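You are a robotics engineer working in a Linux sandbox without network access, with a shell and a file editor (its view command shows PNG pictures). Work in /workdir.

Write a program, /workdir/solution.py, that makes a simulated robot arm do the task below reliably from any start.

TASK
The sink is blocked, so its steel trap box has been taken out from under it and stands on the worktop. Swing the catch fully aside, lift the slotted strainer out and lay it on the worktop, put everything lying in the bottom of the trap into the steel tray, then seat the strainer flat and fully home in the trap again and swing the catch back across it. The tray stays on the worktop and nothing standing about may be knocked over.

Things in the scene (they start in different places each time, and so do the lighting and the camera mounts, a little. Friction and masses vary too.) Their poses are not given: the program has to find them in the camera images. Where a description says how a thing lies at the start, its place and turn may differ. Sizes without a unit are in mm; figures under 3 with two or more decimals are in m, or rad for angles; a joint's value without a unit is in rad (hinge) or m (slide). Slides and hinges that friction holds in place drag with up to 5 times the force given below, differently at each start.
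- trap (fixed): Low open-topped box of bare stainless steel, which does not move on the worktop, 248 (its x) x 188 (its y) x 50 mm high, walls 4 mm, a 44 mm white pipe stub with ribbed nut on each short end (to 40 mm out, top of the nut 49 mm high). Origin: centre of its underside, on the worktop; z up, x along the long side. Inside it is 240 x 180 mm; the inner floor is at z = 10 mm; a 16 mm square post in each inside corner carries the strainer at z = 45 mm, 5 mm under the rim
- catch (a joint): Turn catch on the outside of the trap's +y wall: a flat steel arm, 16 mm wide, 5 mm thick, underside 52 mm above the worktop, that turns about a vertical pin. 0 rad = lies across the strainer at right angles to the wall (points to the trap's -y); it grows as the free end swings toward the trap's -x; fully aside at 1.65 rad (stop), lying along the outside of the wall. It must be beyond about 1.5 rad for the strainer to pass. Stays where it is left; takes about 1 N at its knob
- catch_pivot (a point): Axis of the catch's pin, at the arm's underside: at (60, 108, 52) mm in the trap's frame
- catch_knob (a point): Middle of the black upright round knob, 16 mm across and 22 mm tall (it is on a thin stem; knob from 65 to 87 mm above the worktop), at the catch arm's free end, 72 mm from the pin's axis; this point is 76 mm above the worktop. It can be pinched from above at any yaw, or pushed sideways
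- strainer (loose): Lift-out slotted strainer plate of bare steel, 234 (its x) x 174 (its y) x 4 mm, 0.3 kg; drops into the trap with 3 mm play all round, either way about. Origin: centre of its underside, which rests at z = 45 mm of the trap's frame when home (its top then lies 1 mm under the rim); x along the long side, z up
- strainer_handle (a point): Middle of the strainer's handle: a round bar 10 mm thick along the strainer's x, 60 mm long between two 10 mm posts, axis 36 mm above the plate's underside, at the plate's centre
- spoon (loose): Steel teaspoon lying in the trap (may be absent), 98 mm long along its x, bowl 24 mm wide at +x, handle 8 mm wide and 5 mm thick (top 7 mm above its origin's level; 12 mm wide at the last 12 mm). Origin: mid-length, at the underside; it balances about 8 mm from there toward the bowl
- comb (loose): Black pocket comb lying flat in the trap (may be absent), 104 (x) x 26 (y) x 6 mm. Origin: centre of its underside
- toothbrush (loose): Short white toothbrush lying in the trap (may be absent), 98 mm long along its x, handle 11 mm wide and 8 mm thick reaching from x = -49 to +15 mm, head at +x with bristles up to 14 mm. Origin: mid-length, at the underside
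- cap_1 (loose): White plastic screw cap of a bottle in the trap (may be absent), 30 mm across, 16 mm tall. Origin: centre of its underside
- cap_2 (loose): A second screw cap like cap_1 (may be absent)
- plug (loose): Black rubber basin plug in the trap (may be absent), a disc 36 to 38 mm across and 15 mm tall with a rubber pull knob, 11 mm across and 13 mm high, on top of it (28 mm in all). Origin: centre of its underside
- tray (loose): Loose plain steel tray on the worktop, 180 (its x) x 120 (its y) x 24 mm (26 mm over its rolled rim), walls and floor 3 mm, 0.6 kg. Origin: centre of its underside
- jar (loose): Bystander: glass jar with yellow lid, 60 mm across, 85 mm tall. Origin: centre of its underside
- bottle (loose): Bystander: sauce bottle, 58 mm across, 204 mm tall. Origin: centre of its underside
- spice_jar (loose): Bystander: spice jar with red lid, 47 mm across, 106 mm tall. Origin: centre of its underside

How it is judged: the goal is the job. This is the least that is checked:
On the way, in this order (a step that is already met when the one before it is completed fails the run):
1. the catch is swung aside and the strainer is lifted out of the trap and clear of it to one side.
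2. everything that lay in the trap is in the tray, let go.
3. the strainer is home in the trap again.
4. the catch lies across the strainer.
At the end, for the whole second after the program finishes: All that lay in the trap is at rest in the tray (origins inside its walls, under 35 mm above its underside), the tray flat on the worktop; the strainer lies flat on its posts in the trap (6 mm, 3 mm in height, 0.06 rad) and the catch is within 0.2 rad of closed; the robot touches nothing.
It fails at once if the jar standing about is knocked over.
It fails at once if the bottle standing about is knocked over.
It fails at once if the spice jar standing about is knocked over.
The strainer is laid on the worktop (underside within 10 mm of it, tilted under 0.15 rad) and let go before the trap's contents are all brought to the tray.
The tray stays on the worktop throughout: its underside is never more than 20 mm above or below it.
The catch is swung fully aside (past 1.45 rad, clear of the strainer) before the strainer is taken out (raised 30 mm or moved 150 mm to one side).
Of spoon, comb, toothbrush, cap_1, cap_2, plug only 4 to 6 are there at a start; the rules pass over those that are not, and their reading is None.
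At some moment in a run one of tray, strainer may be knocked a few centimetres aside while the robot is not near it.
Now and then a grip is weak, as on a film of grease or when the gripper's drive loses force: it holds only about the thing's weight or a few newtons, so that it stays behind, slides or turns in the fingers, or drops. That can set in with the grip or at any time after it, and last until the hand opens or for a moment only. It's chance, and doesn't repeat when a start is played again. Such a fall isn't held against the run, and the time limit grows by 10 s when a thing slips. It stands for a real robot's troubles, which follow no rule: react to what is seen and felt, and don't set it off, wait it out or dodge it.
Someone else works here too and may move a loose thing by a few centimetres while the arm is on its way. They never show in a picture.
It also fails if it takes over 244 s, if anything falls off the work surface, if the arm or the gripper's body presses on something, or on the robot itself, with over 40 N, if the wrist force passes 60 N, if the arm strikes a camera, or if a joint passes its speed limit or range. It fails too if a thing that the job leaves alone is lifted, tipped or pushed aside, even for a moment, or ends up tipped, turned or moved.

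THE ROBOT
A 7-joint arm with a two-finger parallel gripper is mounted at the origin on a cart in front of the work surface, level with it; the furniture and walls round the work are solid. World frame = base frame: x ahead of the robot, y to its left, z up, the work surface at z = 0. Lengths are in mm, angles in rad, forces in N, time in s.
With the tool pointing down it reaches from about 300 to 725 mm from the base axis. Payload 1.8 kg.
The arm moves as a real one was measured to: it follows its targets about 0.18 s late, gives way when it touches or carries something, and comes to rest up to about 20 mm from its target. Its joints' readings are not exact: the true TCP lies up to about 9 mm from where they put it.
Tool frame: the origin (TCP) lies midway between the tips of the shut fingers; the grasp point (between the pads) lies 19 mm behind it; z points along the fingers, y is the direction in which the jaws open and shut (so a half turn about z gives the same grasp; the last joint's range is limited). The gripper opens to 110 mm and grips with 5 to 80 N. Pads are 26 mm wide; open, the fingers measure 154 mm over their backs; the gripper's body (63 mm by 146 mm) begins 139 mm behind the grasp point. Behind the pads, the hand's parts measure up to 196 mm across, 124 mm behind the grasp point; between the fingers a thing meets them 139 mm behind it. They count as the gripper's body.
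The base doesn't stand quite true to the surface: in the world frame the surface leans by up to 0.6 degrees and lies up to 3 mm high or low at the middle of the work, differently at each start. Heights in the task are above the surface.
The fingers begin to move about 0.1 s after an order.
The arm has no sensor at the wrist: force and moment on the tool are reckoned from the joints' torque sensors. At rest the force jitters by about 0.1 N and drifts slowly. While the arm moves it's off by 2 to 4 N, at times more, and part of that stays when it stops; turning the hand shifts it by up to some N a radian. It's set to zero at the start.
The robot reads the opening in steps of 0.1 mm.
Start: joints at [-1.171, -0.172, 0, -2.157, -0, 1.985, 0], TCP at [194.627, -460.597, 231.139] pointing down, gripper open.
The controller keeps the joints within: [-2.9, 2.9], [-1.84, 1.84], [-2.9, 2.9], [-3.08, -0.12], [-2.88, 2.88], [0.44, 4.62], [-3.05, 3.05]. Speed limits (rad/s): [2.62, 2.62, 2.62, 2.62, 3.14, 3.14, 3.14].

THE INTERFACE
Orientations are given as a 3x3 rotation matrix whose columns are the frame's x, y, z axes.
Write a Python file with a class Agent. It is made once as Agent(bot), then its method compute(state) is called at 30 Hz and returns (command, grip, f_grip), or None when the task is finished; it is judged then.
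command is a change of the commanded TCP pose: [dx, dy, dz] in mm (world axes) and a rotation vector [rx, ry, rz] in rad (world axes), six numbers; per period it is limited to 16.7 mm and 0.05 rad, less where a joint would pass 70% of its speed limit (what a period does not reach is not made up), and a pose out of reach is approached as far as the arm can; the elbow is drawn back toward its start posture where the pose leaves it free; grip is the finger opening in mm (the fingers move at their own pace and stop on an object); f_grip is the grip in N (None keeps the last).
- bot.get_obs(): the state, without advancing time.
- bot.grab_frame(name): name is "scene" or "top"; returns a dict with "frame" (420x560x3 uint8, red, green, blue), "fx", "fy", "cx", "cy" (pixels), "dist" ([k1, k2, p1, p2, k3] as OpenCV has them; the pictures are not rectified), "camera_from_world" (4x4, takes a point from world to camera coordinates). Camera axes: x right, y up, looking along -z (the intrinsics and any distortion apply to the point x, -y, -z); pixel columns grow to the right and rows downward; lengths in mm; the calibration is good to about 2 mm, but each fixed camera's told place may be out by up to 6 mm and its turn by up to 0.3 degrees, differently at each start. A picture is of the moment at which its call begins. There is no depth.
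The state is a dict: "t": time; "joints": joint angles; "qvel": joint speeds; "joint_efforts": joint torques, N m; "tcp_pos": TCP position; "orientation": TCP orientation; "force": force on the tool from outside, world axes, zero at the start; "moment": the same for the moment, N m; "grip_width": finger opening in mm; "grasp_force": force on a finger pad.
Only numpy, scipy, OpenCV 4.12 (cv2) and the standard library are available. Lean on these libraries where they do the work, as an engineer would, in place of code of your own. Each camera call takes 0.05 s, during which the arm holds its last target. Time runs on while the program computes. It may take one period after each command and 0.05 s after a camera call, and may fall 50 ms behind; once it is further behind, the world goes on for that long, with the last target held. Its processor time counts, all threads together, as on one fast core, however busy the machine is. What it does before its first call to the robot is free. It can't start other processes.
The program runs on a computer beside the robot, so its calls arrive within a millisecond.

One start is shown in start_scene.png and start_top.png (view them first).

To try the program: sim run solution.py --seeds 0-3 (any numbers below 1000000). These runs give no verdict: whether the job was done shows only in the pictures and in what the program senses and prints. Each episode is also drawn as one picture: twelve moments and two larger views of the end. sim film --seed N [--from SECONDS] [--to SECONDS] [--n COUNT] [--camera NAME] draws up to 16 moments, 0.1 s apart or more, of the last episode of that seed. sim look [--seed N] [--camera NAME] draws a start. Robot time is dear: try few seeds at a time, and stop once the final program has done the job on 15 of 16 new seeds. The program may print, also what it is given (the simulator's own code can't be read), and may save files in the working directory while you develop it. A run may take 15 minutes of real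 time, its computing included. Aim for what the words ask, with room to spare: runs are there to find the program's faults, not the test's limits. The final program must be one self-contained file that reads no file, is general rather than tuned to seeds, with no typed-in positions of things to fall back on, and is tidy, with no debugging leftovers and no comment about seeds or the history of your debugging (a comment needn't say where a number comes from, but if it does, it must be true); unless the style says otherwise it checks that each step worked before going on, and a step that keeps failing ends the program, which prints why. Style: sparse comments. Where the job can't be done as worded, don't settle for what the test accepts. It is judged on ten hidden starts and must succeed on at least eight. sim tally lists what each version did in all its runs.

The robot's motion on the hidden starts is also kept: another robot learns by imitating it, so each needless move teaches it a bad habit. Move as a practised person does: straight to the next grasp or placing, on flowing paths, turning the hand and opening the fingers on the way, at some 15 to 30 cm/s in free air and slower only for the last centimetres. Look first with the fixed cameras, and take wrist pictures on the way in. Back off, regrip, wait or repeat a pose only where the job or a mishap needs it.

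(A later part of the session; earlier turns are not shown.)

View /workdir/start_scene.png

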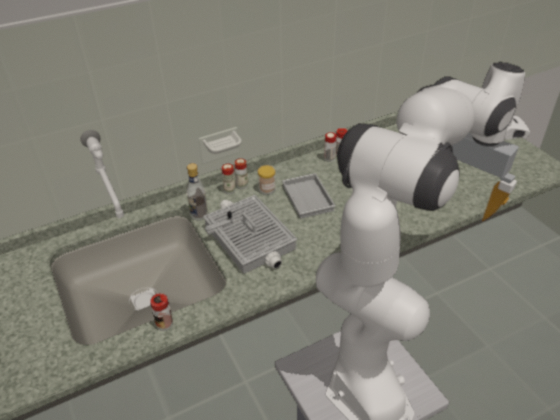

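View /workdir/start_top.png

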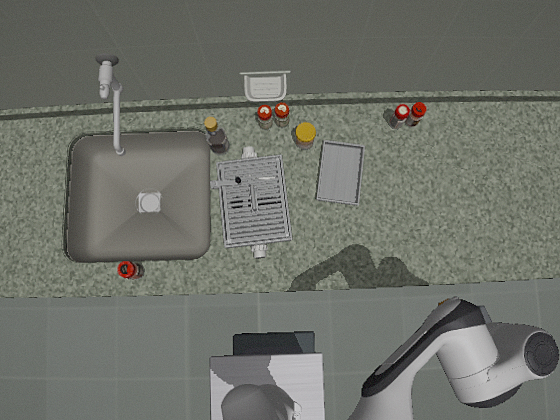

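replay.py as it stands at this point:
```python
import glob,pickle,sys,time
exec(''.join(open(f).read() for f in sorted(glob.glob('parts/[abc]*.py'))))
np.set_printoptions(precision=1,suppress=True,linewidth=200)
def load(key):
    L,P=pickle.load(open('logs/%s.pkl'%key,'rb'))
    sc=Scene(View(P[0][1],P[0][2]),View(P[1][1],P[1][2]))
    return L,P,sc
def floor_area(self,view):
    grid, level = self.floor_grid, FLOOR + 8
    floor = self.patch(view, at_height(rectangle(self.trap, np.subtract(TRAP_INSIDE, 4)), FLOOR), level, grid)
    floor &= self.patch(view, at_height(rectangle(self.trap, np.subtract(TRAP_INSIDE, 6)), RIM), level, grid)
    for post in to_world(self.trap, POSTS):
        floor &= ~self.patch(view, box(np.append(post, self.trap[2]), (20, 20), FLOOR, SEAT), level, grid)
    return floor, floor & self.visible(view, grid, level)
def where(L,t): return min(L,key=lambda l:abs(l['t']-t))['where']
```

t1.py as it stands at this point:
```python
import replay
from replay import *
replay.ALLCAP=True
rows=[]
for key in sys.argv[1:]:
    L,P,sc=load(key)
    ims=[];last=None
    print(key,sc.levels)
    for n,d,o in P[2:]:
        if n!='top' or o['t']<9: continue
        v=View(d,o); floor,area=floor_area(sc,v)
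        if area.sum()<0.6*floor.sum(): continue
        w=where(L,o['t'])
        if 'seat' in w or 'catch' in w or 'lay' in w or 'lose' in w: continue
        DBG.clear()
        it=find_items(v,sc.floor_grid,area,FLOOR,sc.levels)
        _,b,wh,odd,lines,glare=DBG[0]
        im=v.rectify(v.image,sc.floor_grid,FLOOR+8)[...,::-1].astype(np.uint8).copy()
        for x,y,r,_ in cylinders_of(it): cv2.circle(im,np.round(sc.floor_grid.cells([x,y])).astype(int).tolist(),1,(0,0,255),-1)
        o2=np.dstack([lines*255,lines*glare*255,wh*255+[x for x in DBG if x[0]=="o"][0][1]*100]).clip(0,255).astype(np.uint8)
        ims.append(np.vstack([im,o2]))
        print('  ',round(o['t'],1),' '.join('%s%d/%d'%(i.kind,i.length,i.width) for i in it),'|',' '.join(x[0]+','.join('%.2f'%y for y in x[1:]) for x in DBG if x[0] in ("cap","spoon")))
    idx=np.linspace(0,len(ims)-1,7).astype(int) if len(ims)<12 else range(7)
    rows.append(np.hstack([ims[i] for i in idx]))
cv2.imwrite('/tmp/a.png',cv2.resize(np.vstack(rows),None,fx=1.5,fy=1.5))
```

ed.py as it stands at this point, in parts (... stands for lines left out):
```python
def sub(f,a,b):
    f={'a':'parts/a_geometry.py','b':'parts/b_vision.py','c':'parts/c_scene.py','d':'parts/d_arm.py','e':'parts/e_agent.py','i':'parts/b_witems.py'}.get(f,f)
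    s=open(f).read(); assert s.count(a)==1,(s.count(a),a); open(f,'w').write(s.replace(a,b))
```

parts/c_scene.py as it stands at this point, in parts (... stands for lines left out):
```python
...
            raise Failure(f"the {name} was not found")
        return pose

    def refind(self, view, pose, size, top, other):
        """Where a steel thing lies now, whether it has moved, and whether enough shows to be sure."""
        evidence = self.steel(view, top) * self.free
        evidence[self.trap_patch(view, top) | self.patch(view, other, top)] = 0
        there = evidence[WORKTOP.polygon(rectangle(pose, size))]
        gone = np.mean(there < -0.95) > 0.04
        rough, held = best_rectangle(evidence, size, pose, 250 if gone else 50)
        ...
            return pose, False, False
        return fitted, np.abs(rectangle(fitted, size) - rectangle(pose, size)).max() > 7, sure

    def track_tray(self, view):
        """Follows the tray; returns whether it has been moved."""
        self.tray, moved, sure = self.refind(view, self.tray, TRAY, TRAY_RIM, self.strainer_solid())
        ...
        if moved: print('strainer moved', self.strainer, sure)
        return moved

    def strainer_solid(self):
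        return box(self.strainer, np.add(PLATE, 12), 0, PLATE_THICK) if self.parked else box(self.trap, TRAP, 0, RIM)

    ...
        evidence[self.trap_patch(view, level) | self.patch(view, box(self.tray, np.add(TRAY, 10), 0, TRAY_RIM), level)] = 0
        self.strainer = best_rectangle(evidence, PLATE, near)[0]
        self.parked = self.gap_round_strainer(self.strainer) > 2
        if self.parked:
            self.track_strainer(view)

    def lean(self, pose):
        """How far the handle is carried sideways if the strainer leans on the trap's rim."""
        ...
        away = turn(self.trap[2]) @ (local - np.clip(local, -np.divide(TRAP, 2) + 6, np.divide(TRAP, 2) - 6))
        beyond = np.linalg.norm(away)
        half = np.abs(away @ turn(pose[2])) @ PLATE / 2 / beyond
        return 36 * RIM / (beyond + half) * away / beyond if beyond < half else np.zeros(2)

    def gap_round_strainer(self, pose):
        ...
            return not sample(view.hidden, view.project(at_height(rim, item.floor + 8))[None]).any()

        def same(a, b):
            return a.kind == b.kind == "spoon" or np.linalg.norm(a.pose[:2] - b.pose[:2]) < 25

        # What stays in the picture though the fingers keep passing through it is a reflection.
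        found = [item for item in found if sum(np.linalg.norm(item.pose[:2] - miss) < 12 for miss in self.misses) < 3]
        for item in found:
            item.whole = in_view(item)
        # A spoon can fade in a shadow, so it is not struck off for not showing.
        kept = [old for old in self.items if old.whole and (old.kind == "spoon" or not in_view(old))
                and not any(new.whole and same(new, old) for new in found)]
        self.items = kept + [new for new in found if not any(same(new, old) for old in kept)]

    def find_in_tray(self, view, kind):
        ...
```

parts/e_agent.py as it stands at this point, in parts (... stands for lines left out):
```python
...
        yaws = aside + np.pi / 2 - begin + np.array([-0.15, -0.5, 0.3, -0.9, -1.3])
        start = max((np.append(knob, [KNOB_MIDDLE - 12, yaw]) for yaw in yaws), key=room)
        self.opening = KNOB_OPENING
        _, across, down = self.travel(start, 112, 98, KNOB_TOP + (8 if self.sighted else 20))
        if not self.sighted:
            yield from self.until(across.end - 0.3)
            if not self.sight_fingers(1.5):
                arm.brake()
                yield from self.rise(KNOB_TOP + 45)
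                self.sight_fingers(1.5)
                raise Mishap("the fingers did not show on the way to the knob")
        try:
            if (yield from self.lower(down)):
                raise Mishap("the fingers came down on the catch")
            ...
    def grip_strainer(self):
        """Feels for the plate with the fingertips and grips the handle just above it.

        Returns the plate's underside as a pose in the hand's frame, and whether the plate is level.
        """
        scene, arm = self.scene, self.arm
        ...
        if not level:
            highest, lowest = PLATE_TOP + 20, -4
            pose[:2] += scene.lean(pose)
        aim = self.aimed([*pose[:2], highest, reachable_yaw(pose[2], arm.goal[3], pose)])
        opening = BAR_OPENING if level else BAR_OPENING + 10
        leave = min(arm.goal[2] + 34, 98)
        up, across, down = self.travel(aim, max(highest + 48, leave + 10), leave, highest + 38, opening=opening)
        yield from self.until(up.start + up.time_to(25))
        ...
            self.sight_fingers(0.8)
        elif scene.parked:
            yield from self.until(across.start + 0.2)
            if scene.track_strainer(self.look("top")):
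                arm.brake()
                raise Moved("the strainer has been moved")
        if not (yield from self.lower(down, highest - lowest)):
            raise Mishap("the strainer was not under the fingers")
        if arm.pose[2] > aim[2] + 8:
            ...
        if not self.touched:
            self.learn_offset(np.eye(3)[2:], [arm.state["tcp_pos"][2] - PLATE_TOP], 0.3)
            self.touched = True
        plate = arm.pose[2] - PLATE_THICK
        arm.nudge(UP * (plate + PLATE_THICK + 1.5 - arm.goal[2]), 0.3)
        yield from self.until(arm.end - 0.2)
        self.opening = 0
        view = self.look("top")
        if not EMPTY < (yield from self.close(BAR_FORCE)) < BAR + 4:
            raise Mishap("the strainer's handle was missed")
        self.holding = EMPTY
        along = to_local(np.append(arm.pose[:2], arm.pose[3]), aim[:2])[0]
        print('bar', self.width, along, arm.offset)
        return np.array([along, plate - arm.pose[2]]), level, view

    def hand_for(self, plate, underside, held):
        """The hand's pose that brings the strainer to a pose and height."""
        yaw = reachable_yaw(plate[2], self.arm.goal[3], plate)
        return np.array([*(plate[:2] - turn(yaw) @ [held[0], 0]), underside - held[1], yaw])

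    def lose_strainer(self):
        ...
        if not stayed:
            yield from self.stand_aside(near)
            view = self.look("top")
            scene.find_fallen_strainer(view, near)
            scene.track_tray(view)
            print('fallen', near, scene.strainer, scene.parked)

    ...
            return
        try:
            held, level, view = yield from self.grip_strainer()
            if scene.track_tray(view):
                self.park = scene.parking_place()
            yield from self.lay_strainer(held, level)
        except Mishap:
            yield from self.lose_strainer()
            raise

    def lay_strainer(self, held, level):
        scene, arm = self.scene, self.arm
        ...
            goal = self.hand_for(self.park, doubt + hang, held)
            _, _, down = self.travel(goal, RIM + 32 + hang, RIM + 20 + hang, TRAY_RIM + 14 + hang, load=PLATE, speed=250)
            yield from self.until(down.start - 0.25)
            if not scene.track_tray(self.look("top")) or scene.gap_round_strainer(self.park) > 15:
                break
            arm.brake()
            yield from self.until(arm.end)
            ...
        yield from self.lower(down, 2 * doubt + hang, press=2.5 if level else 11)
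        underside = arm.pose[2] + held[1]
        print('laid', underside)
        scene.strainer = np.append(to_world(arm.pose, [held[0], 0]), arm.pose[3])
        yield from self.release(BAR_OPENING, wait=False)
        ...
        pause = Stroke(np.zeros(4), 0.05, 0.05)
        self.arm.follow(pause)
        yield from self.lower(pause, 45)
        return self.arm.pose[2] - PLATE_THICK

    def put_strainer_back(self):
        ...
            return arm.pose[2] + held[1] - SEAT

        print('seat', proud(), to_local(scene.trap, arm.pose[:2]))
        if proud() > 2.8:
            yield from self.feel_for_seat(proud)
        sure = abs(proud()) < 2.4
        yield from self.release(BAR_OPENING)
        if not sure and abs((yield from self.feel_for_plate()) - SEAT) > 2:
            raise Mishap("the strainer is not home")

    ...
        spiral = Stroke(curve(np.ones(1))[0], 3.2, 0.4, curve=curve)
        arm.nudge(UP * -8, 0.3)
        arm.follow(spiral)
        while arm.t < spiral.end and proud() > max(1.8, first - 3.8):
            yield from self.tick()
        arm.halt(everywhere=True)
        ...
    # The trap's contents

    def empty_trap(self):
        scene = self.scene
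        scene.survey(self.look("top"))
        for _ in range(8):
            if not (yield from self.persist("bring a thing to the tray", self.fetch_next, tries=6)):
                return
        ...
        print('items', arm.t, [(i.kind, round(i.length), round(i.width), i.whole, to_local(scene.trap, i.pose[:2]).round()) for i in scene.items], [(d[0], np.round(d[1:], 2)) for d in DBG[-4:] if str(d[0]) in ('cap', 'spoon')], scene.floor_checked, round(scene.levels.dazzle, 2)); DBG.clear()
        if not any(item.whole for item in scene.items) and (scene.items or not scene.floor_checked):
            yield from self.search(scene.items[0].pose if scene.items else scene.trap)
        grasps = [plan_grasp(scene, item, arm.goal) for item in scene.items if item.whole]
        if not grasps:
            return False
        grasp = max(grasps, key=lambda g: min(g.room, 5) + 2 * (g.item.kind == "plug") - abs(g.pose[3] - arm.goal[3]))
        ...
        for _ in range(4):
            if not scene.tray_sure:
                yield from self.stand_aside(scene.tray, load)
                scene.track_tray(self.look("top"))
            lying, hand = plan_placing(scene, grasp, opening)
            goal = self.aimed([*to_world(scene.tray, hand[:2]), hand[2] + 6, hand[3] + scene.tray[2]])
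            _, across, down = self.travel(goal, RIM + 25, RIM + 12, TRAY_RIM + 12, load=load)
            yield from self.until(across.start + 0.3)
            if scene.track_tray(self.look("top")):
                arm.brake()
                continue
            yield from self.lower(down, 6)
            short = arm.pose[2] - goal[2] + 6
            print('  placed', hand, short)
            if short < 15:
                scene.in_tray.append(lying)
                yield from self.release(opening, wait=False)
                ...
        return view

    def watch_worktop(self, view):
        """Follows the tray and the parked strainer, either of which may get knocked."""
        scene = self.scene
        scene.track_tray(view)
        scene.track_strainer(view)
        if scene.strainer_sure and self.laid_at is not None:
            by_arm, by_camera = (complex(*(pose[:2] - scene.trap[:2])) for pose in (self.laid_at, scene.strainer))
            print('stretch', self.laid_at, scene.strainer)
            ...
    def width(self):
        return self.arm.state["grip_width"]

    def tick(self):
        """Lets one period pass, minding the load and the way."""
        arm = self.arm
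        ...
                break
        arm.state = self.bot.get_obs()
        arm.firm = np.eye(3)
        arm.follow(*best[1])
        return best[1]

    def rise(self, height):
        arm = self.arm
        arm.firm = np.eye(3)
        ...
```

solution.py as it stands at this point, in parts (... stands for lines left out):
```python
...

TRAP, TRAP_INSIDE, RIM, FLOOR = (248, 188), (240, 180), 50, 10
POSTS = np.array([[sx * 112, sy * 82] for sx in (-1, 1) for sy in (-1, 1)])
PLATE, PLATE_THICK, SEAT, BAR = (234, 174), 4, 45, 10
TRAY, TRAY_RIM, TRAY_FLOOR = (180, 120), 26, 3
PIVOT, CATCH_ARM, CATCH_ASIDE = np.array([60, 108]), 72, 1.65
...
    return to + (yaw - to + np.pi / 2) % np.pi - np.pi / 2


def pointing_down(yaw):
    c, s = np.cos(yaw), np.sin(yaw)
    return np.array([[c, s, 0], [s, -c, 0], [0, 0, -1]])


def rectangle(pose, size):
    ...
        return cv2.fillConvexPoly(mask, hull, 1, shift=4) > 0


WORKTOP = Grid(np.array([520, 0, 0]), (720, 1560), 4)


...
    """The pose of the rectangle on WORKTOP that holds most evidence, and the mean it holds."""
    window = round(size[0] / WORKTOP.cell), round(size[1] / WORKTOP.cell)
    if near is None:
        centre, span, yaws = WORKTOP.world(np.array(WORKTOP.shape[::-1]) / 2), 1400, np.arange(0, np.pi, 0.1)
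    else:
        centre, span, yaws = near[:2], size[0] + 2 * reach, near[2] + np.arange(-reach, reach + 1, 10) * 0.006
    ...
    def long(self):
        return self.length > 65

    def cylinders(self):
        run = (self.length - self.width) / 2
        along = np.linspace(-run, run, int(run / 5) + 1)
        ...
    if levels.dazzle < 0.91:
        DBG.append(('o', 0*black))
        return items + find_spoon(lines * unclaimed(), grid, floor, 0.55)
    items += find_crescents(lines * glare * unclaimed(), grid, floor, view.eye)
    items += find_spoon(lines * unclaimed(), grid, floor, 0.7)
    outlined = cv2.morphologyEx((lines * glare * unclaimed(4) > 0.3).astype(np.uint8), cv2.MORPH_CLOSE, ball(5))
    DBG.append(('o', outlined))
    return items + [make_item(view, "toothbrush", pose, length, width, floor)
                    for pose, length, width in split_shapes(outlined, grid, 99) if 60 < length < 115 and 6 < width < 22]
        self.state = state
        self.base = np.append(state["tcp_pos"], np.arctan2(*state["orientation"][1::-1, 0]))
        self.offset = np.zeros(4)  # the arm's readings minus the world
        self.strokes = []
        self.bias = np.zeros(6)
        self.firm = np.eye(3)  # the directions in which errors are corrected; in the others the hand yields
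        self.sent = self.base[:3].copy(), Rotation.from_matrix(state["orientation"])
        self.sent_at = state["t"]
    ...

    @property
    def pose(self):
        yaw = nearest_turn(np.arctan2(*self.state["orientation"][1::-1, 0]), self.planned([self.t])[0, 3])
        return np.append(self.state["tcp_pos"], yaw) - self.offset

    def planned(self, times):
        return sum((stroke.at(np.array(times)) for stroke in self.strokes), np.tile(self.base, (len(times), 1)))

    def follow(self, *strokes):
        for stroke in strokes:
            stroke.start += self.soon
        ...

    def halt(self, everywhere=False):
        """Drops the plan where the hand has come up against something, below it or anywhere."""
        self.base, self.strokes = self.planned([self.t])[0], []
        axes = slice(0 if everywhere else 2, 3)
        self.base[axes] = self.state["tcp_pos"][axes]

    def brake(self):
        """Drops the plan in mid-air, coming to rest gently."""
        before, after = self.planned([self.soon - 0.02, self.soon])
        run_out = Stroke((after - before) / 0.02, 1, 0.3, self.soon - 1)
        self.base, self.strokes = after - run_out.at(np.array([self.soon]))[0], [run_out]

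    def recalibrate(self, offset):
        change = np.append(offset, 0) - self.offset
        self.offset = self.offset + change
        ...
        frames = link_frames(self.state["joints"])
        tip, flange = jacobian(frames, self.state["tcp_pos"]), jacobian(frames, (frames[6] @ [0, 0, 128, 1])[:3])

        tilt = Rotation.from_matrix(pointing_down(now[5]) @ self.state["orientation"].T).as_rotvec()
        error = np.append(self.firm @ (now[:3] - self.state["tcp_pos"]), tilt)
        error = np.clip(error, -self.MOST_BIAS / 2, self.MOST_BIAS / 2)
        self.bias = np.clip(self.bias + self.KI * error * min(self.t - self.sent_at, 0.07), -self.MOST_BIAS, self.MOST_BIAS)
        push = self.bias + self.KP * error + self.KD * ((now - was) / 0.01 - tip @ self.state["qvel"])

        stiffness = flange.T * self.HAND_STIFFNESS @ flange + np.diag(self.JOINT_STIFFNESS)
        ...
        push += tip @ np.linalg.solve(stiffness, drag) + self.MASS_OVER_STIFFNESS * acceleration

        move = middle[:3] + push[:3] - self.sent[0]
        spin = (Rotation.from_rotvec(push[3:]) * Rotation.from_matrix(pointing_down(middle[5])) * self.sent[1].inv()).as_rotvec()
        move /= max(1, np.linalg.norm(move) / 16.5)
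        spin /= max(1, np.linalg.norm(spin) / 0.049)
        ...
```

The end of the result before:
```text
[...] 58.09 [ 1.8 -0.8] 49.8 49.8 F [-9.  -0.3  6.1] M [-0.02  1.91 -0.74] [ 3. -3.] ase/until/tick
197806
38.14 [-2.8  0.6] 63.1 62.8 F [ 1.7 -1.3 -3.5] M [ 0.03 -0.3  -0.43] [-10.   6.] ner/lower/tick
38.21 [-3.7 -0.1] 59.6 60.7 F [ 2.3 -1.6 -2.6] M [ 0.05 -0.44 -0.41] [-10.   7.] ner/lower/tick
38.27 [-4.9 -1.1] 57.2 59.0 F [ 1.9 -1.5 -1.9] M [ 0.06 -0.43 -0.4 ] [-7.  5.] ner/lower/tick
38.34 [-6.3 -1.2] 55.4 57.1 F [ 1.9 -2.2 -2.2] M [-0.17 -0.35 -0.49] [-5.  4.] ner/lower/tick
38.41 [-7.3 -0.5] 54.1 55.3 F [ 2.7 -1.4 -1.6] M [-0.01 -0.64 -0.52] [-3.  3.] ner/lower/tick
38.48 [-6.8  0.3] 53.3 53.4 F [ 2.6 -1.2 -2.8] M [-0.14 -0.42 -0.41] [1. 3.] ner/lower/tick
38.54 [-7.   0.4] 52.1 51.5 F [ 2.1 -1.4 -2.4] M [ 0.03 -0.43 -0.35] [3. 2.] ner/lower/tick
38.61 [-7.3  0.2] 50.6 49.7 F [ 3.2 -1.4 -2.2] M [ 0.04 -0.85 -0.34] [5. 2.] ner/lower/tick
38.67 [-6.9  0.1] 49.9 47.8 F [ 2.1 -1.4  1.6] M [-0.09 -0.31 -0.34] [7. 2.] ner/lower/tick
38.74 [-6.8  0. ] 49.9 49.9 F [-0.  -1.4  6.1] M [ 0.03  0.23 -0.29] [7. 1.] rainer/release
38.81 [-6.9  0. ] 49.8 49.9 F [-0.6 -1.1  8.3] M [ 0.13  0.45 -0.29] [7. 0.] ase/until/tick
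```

```bash
cd /workdir; python - <<'E'
from replay import *
L,P,sc=load('191548'); print([round(l['ref'][3],2) for l in L if 'seat_strainer' in l['where']][::10])
E
cat > t9.py <<'E'
from replay import *
rows=[]
for key,t in [('189697',28.0),('189697',29.2),('198313',41),('192665',31.9),('195166',30),('191548',24)]:
    L,P,sc=load(key)
    n,d,o=min([p for p in P if p[0]=='top'],key=lambda p:abs(p[2]['t']-t)); v=View(d,o); print(o['t'])
    im=v.rectify(v.image,WORKTOP,10)[...,::-1].astype(np.uint8)
    st=sc.steel(v,10)
    sh=np.log(v.grey+10)
    bh=cv2.morphologyEx(sh,cv2.MORPH_BLACKHAT,np.ones((5,5)))
    a=cv2.blur(np.minimum(v.rectify(bh,WORKTOP,10),0.2),(7,7))/0.2
    bb=cv2.morphologyEx(v.blueness,cv2.MORPH_BLACKHAT,np.ones((5,5)))
    b=cv2.blur(v.rectify(bb,WORKTOP,10),(7,7))/sc.contrast*2
    raw=(v.rectify(v.blueness,WORKTOP,10)-sc.worktop_tint)/sc.contrast
    f=lambda a:cv2.cvtColor(np.clip(a*255,0,255).astype(np.uint8),cv2.COLOR_GRAY2BGR)
    rows.append(np.hstack([x[:215,20:150] for x in (im,f((st+1)/2),f(a),f(b),f(cv2.blur(raw,(5,5))*0.8))]))
cv2.imwrite('/tmp/a.png',cv2.resize(np.hstack([np.vstack(rows[:3]),np.vstack(rows[3:])]),None,fx=1.5,fy=1.5))
E
python t9.py
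```

View /tmp/a.png

```text
[np.float64(-0.19), np.float64(-0.19), np.float64(-0.19), np.float64(-0.19), np.float64(-0.19), np.float64(-0.19), np.float64(-0.19), np.float64(-0.19), np.float64(-0.19), np.float64(-0.19), np.float64(-0.19)]
27.4917
29.0917
41.625
31.6917
30.9917
24.25
```

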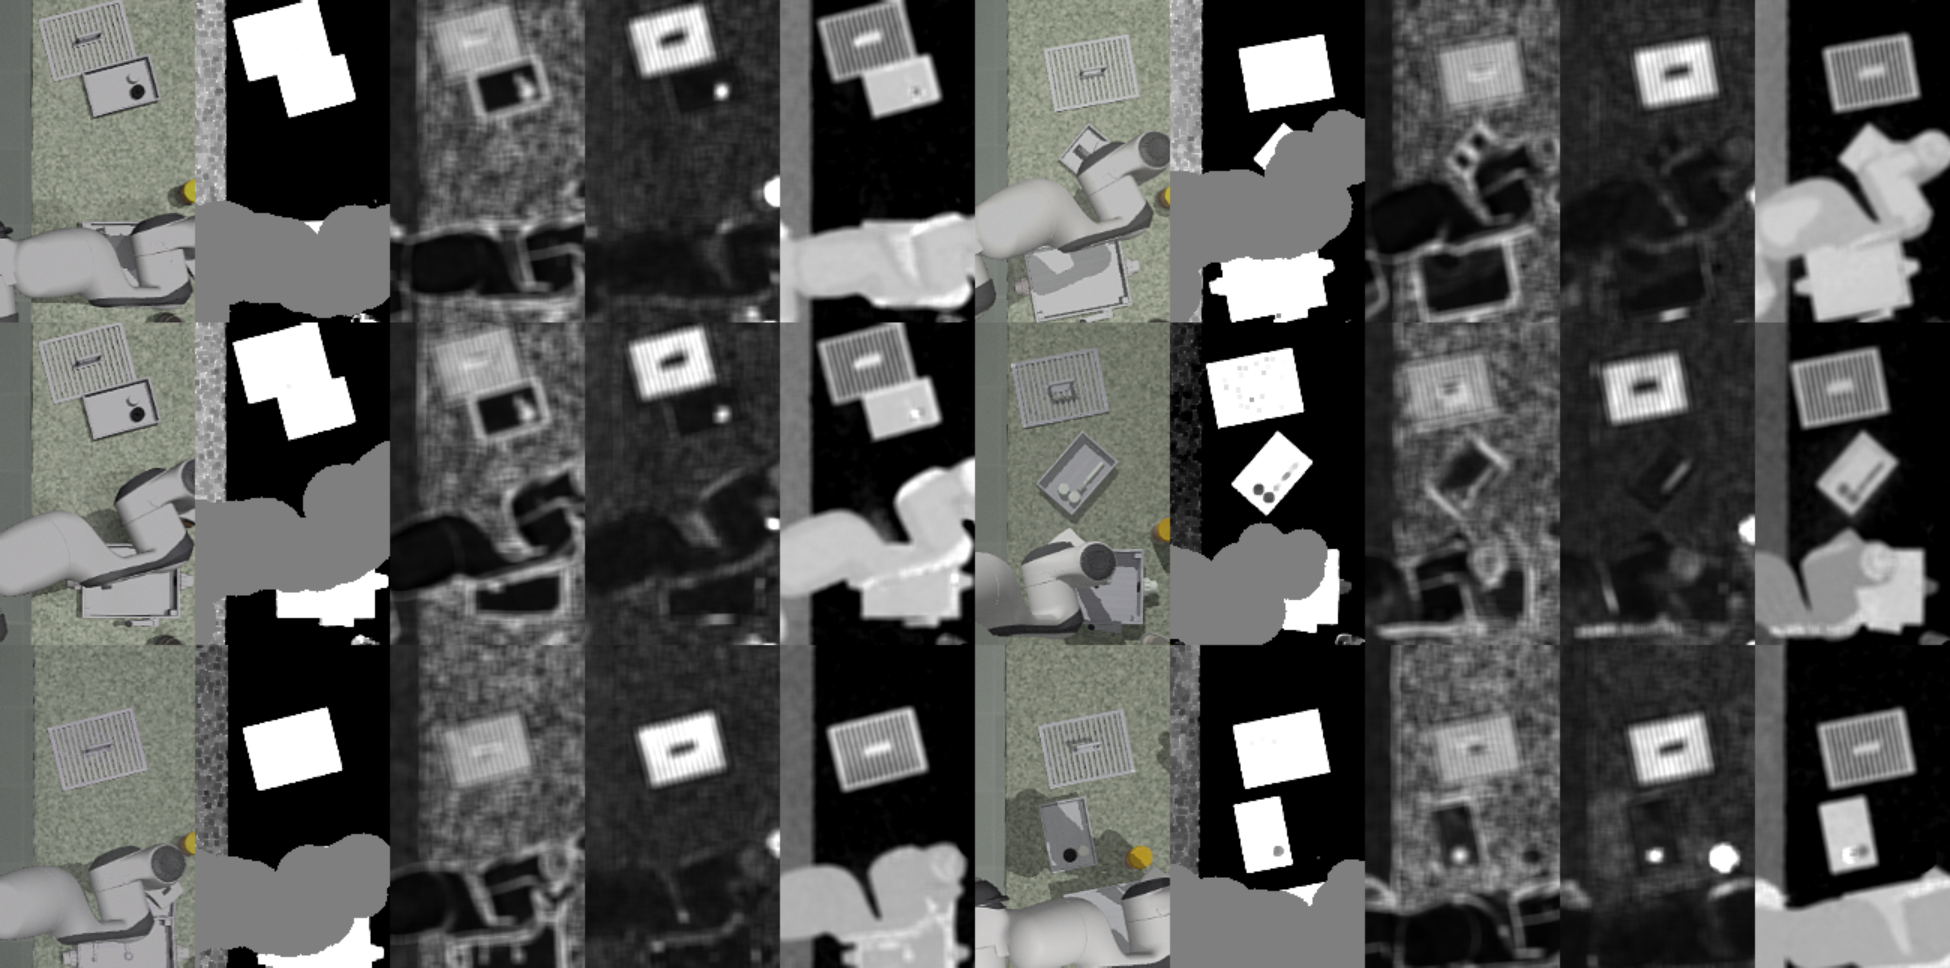

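```bash
cd /workdir; python - <<'E'
from ed import sub
# --- tracking
sub('b','(720, 1560), 4)','(720, 1800), 4)')
sub('b','WORKTOP.world(np.array(WORKTOP.shape[::-1]) / 2), 1400,','WORKTOP.world(np.array(WORKTOP.shape[::-1]) / 2), 1400,')
s=open('parts/c_scene.py').read()
a=s.index('    def refind'); b=s.index('        there = evidence')
s=s[:a]+'''    def slots(self, view):
        """On WORKTOP: the strainer, told from other steel by the worktop showing through it."""
        stripes = view.rectify(cv2.morphologyEx(view.blueness, cv2.MORPH_BLACKHAT, np.ones((5, 5))), WORKTOP, PLATE_THICK)
        striped = (cv2.blur(stripes, (7, 7)) > 0.22 * self.contrast) & self.visible(view, WORKTOP, PLATE_THICK)
        striped = cv2.morphologyEx(striped.astype(np.uint8), cv2.MORPH_CLOSE, np.ones((5, 5)))
        return cv2.dilate(cv2.erode(striped, ball(5)), ball(9)) > 0

    def refind(self, view, pose, size, top, elsewhere):
        """Where a steel thing lies now, whether it has moved, and whether enough shows to be sure."""
        evidence = self.steel(view, top) * self.free
        evidence[self.trap_patch(view, top) | (elsewhere & (evidence > 0))] = 0
'''+s[b:]
a=s.index('    def track_tray'); b=s.index('    def strainer_solid')
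s=s[:a]+'''    def track(self, view):
        """Follows the tray and the parked strainer, which may get knocked; returns which have moved."""
        strainer_moved, strainer = False, self.slots(view)
        if self.parked:
            self.strainer, strainer_moved, sure = self.refind(view, self.strainer, PLATE, PLATE_THICK, ~strainer)
            self.strainer_sure = sure or (self.strainer_sure and not strainer_moved)
            if strainer_moved: print('strainer moved', self.strainer, sure)
        strainer |= self.patch(view, self.strainer_solid(), TRAY_RIM)
        self.tray, tray_moved, sure = self.refind(view, self.tray, TRAY, TRAY_RIM, strainer)
        self.tray_sure = sure or (self.tray_sure and not tray_moved)
        self.strays_possible |= tray_moved and bool(self.in_tray)
        if tray_moved: print('tray moved', self.tray, sure)
        return tray_moved, strainer_moved

'''+s[b:]
s=s.replace('''        if self.parked:
            self.track_strainer(view)
''','''        self.strainer_sure = False
        self.track(view)
''')
open('parts/c_scene.py','w').write(s)
sub('e','if scene.track_strainer(self.look("top")):','if scene.track(self.look("top"))[1]:')
sub('e','''            scene.find_fallen_strainer(view, near)
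            scene.track_tray(view)
''','''            scene.find_fallen_strainer(view, near)
''')
sub('e','if scene.track_tray(view):','if scene.track(view)[0]:')
sub('e','if not scene.track_tray(self.look("top")) or','if not scene.track(self.look("top"))[0] or')
sub('e','''                scene.track_tray(self.look("top"))
            lying''','''                scene.track(self.look("top"))
            lying''')
sub('e','if scene.track_tray(self.look("top")):','if scene.track(self.look("top"))[0]:')
sub('e','''        """Follows the tray and the parked strainer, either of which may get knocked."""
        scene = self.scene
        scene.track_tray(view)
        scene.track_strainer(view)
''','''        scene = self.scene
        scene.track(view)
''')

# --- tilt
sub('a','''def pointing_down(yaw):
    c, s = np.cos(yaw), np.sin(yaw)
    return np.array([[c, s, 0], [s, -c, 0], [0, 0, -1]])
''','''def hand_rotation(yaw, tilt):
    return Rotation.from_euler("ZXY", [yaw, np.pi + tilt[0], -tilt[1]])


def tilt_to_reach(pose):
    """Beyond the upright hand's reach the fingers are pointed outward: angles about the hand's x and y."""
    radius = np.linalg.norm(pose[:2])
    x, y = pose[:2] @ turn(pose[3]) / radius
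    return np.array([y, -x]) * (min(radius - 750, 165) / 300 if radius > 775 else 0)
''')
sub('d','''        self.strokes = []
        self.bias''','''        self.strokes = []
        self.tilts, self.tilting = np.zeros((2, 2)), None  # from and to, in step with that stroke
        self.bias''')
sub('d','''        yaw = nearest_turn(np.arctan2(*self.state["orientation"][1::-1, 0]), self.planned([self.t])[0, 3])
''','''        x, y, _ = self.state["orientation"][:, 1]
        yaw = nearest_turn(np.arctan2(x, -y), self.planned([self.t])[0, 3])
''')
sub('d','''    def follow(self, *strokes):''','''    def tilt(self, t):
        share = self.tilting.progress(t) if self.tilting else 0
        return self.tilts[0] + share * (self.tilts[1] - self.tilts[0])

    def tilt_to(self, tilt, stroke):
        self.tilts, self.tilting = np.array([self.tilt(self.soon), tilt]), stroke

    def follow(self, *strokes):''')
sub('d','''        self.base, self.strokes = self.planned([self.t])[0], []
''','''        self.base, self.strokes = self.planned([self.t])[0], []
        self.tilt_to(self.tilt(self.soon), None)
''')
sub('d','''        self.base, self.strokes = after - run_out.at(np.array([self.soon]))[0], [run_out]
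''','''        self.base, self.strokes = after - run_out.at(np.array([self.soon]))[0], [run_out]
        self.tilt_to(self.tilt(self.soon), None)
''')
sub('d','''        tilt = Rotation.from_matrix(pointing_down(now[5]) @ self.state["orientation"].T).as_rotvec()
        error = np.append(self.firm @ (now[:3] - self.state["tcp_pos"]), tilt)
''','''        askew = hand_rotation(now[5], self.tilt(self.t)) * Rotation.from_matrix(self.state["orientation"].T)
        error = np.append(self.firm @ (now[:3] - self.state["tcp_pos"]), askew.as_rotvec())
''')
sub('d','''        self.bias = np.clip(self.bias + self.KI * error * min(self.t - self.sent_at, 0.07), -self.MOST_BIAS, self.MOST_BIAS)
''','''        bias = self.bias + self.KI * error * min(self.t - self.sent_at, 0.07)
        self.bias = np.clip(bias, -self.MOST_BIAS, self.MOST_BIAS)
        if np.linalg.norm(self.state["force"]) < 15:
            # So large an error with nothing in the way means that the robot has cut commands short.
            lost = self.bias - bias
            self.sent = self.sent[0] + lost[:3], Rotation.from_rotvec(lost[3:]) * self.sent[1]
''')
sub('d','Rotation.from_matrix(pointing_down(middle[5]))','hand_rotation(middle[5], self.tilt(ahead))')
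sub('e','''        arm.follow(*best[1])
''','''        arm.follow(*best[1])
        if load != PLATE:
            arm.tilt_to(tilt_to_reach(goal), best[1][1])
''')
sub('e','''    def tick(self):''','''    @property
    def fingertip_level(self):
        roll, pitch = np.abs(np.sin(self.arm.tilts[1]))
        return self.arm.pose[2] - (roll * self.width + pitch * PAD) / 2

    def tick(self):''')
sub('e','return self.arm.pose[2] - PLATE_THICK','return self.fingertip_level - PLATE_THICK')
sub('e','''        aim = self.aimed([*pose[:2], highest, reachable_yaw(pose[2], arm.goal[3], pose)])
        opening = BAR_OPENING if level else BAR_OPENING + 10
''','''        centre = self.aimed([*pose[:2], highest, reachable_yaw(pose[2], reachable_yaw(scene.trap[2], 0, scene.trap), pose)])
        roll, pitch = np.tan(tilt_to_reach(centre))
        aim = np.array([*to_world(centre, [-26 * pitch, 26 * roll]), centre[2] + 30 * np.hypot(roll, pitch), centre[3]])
        opening = BAR_OPENING if level else BAR_OPENING + 10
''')
sub('e','''        if not (yield from self.lower(down, highest - lowest)):''','''        if not (yield from self.lower(down, highest - lowest)):''')
sub('e','''        plate = arm.pose[2] - PLATE_THICK
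        arm.nudge(UP * (plate + PLATE_THICK + 1.5 - arm.goal[2]), 0.3)
''','''        plate = self.fingertip_level - PLATE_THICK
        arm.nudge(UP * (arm.pose[2] + 1.5 - arm.goal[2]), 0.3)
''')
sub('e','''        along = to_local(np.append(arm.pose[:2], arm.pose[3]), aim[:2])[0]
        print('bar', self.width, along, arm.offset)
        return np.array([along, plate - arm.pose[2]]), level, view
''','''        below = plate - arm.pose[2]
        held = np.array([to_local(arm.pose, centre[:2])[0], -np.tan(arm.tilts[1, 0]) * (BAR_HEIGHT + below), below])
        print('bar', self.width, held, arm.offset, arm.tilts[1])
        return held, level, view
''')
sub('e',"Returns the plate's underside as a pose in the hand's frame, and whether the plate is level.","Returns the middle of the plate's underside relative to the hand, whether the plate is level,\n        and a picture taken while the fingers shut.")
sub('a','PLATE, PLATE_THICK, SEAT, BAR = (234, 174), 4, 45, 10','PLATE, PLATE_THICK, SEAT, BAR, BAR_HEIGHT = (234, 174), 4, 45, 10, 36')
sub('c','return 36 * RIM','return BAR_HEIGHT * RIM')
s=open('parts/e_agent.py').read()
s=s.replace('held[1]','held[2]').replace('[held[0], 0]','held[:2]'); open('parts/e_agent.py','w').write(s)

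# --- catch approach
sub('e','''        _, across, down = self.travel(start, 112, 98, KNOB_TOP + (8 if self.sighted else 20))
        if not self.sighted:
            yield from self.until(across.end - 0.3)
            if not self.sight_fingers(1.5):
                arm.brake()
                yield from self.rise(KNOB_TOP + 45)
                self.sight_fingers(1.5)
                raise Mishap("the fingers did not show on the way to the knob")
''','''        if self.sighted:
            down = self.travel(start, 112, 98, KNOB_TOP + 8)[2]
        else:
            above = KNOB_TOP + 18 - start[2]
            across = self.travel(start + UP * above, 0, 0, KNOB_TOP + 40)[1]
            yield from self.until(across.end - 0.3)
            if not self.sight_fingers(1.5):
                yield from self.until(arm.end)
                if not self.sight_fingers(1.5):
                    raise Failure("the fingers do not show in the scene camera")
            down = straight(-UP * above, LIFT_SPEED, max(arm.end - 0.25 - arm.soon, 0))
            arm.follow(down)
''')
# --- seating
sub('e','if proud() > 2.8:','if proud() > 1.4:')
sub('e','sure = abs(proud()) < 2.4','sure = -2.5 < proud() < 1.4')
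sub('e','- SEAT) > 2:','- SEAT) > 1.6:')
sub('e','proud() > max(1.8, first - 3.8):','proud() > 1.2:')
# --- items
sub('i','''    items += find_crescents(lines * glare * unclaimed(), grid, floor, view.eye)
    items += find_spoon(lines * unclaimed(), grid, floor, 0.7)
    outlined = cv2.morphologyEx((lines * glare * unclaimed(4) > 0.3).astype(np.uint8), cv2.MORPH_CLOSE, ball(5))
''','''    items = [item for item in items if item.plausible or item.kind in ("plug", "comb")]
    items += find_spoon(lines * unclaimed(), grid, floor, 0.7)
    items += find_crescents(lines * glare * unclaimed(), grid, floor, view.eye)
    outlined = cv2.morphologyEx(((lines * glare > 0.3) | white) * unclaimed(4), cv2.MORPH_CLOSE, ball(5))
''')
sub('i','''    def cylinders(self):''','''    @property
    def plausible(self):
        return self.length > 85 or (self.length < 45 and self.width > 14)

    def cylinders(self):''')
sub('c','item.whole = in_view(item)','item.whole = item.plausible and in_view(item)')
sub('c','''            return a.kind == b.kind == "spoon" or np.linalg.norm(a.pose[:2] - b.pose[:2]) < 25
''','''            return a.kind == b.kind == "spoon" or rectangle_gap(to_local(b.pose, a.pose[:2]), (b.length, b.width)) < 8
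''')
sub('c','''        kept = [old for old in self.items if old.whole and (old.kind == "spoon" or not in_view(old))
                and not any(new.whole and same(new, old) for new in found)]
''','''        kept = [old for old in self.items if old.whole and not any(new.whole and same(new, old) for new in found)
                and (old.kind == "spoon" or not in_view(old) or any(same(new, old) for new in found))]
''')
sub('e','''        grasps = [plan_grasp(scene, item, arm.goal) for item in scene.items if item.whole]
''','''        grasps = [plan_grasp(scene, item, arm.goal) for item in [i for i in scene.items if i.whole] or scene.items]
''')
sub('e','if short < 15:','if short < 15 + 45 * np.linalg.norm(arm.tilts[1]):')
E
cat > t10.py <<'E'
from replay import *
np.set_printoptions(precision=2)
print(hand_rotation(.3,[0,0]).as_matrix()); 
for p in ([600,-600,0,0.3],[600,-600,0,2.3]):
    p=np.array(p); print(hand_rotation(p[3],tilt_to_reach(p)).as_matrix()[:,2], to_world(p,[-26*np.tan(tilt_to_reach(p)[1]),26*np.tan(tilt_to_reach(p)[0])])-p[:2])
for key,park in [('189697',[467.49,-610.81,0.01]),('192665',[481.67,-560.82,-0.18]),('198313',[491.87,-508.15,-0.24]),('190789',[471.78,-567.83,-0.05]),('189518',[474.34,-556.68,-0.87])]:
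    L,P,sc=load(key); print(key); sc.strainer=np.array(park); ts=[]
    t0=max(l['t'] for l in L if 'lay_strainer' in l['where'] and l['t']<20)
    for n,d,o in P[2:]:
        if n!='top' or o['t']<t0 or 'seat' in where(L,o['t']): continue
        sc.parked=True
        v=View(d,o); t=time.process_time(); r=sc.track(v); ts.append(time.process_time()-t)
        if any(r): print('   at',o['t'])
    print(np.array(ts).max(),np.median(ts))
E
python t10.py; python t1.py 189697 192665 198313 190789
```

```text
[[ 0.96  0.3   0.  ]
 [ 0.3  -0.96 -0.  ]
 [ 0.    0.   -1.  ]]
[ 0.23 -0.23 -0.95] [ 6.13 -6.24]
[ 0.23 -0.23 -0.95] [ 6.25 -6.28]
189697
tray moved [ 523.53 -442.19    0.04] True
   at 13.3417
strainer moved [ 473.43 -676.51   -0.25] True
tray moved [ 559.02 -549.93   -0.25] True
   at 27.4917
0.07437723299999988 0.020497438499999965
192665
strainer moved [ 486.25 -553.75   -0.18] True
   at 14.7083
strainer moved [ 550.41 -590.07   -0.17] True
   at 31.6917
0.09117232000000008 0.03802514599999984
198313
strainer moved [ 499.34 -506.3    -0.24] True
   at 15.0833
tray moved [ 610.52 -123.16    3.22] True
   at 20.3167
0.08561493799999997 0.019812021999999985
190789
0.022036248000000036 0.02011631600000019
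189518
tray moved [ 593.46 -351.59    2.25] True
   at 10.6667
strainer moved [ 447.59 -537.38   -0.87] False
   at 15.9917
strainer moved [ 483.55 -486.7    -0.87] True
   at 17.9833
0.07240673700000055 0.02793287400000022
189697 Levels(black=np.float32(53.208008), steel=array([178.8, 177.6, 179.2], dtype=float32), white=array([181.9, 180.4, 182.1], dtype=float32))
   19.5 comb104/26 spoon98/9 cap30/30 | spoon0.98,2.02 cap0.98,0.25
   25.0 comb104/26 spoon98/9 | spoon0.98,2.00 cap0.14
192665 Levels(black=np.float32(79.99414), steel=array([193.1, 193.5, 193.6], dtype=float32), white=array([194.4, 194.8, 194.9], dtype=float32))
   17.5 comb104/26 toothbrush98/11 cap30/30 | spoon0.50,0.70 cap1.00,0.28
   22.6 comb104/26 toothbrush98/11 | spoon0.45,1.37 cap0.48
   27.1 toothbrush98/11 | spoon0.45,1.37 cap0.48
   31.7  | cap0.08
   32.3  | cap0.04
   32.9  | cap0.09
   35.3  | cap0.11
   36.8  | cap0.11
198313 Levels(black=np.float32(66.708984), steel=array([172.9, 170.9, 173.6], dtype=float32), white=array([174.8, 173.2, 175.2], dtype=float32))
   17.9 comb104/26 spoon98/9 cap30/30 cap30/30 toothbrush98/11 | spoon0.99,2.10 cap0.99,1.00,0.56
   23.2 comb104/26 spoon98/9 cap30/30 cap30/30 toothbrush98/11 | spoon0.95,2.11 cap0.97,1.00,0.56
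   28.4 comb104/26 spoon98/9 cap30/30 cap30/30 toothbrush98/11 | spoon0.99,2.09 cap1.00,1.00,0.56
   41.6 spoon98/9 | spoon0.98,1.02 cap0.17
   53.8  | cap0.04
190789 Levels(black=np.float32(59.640625), steel=array([170.9, 167.7, 173.6], dtype=float32), white=array([209.7, 210.6, 211.2], dtype=float32))
   16.5 comb82/22 cap30/30 toothbrush82/11 | 
   21.0 comb63/22 cap57/11 | 
   25.4 comb104/26 | 
   30.5  | spoon0.32,0.48
   31.1  | spoon0.30,0.43
   32.7  | spoon0.30,0.40
```

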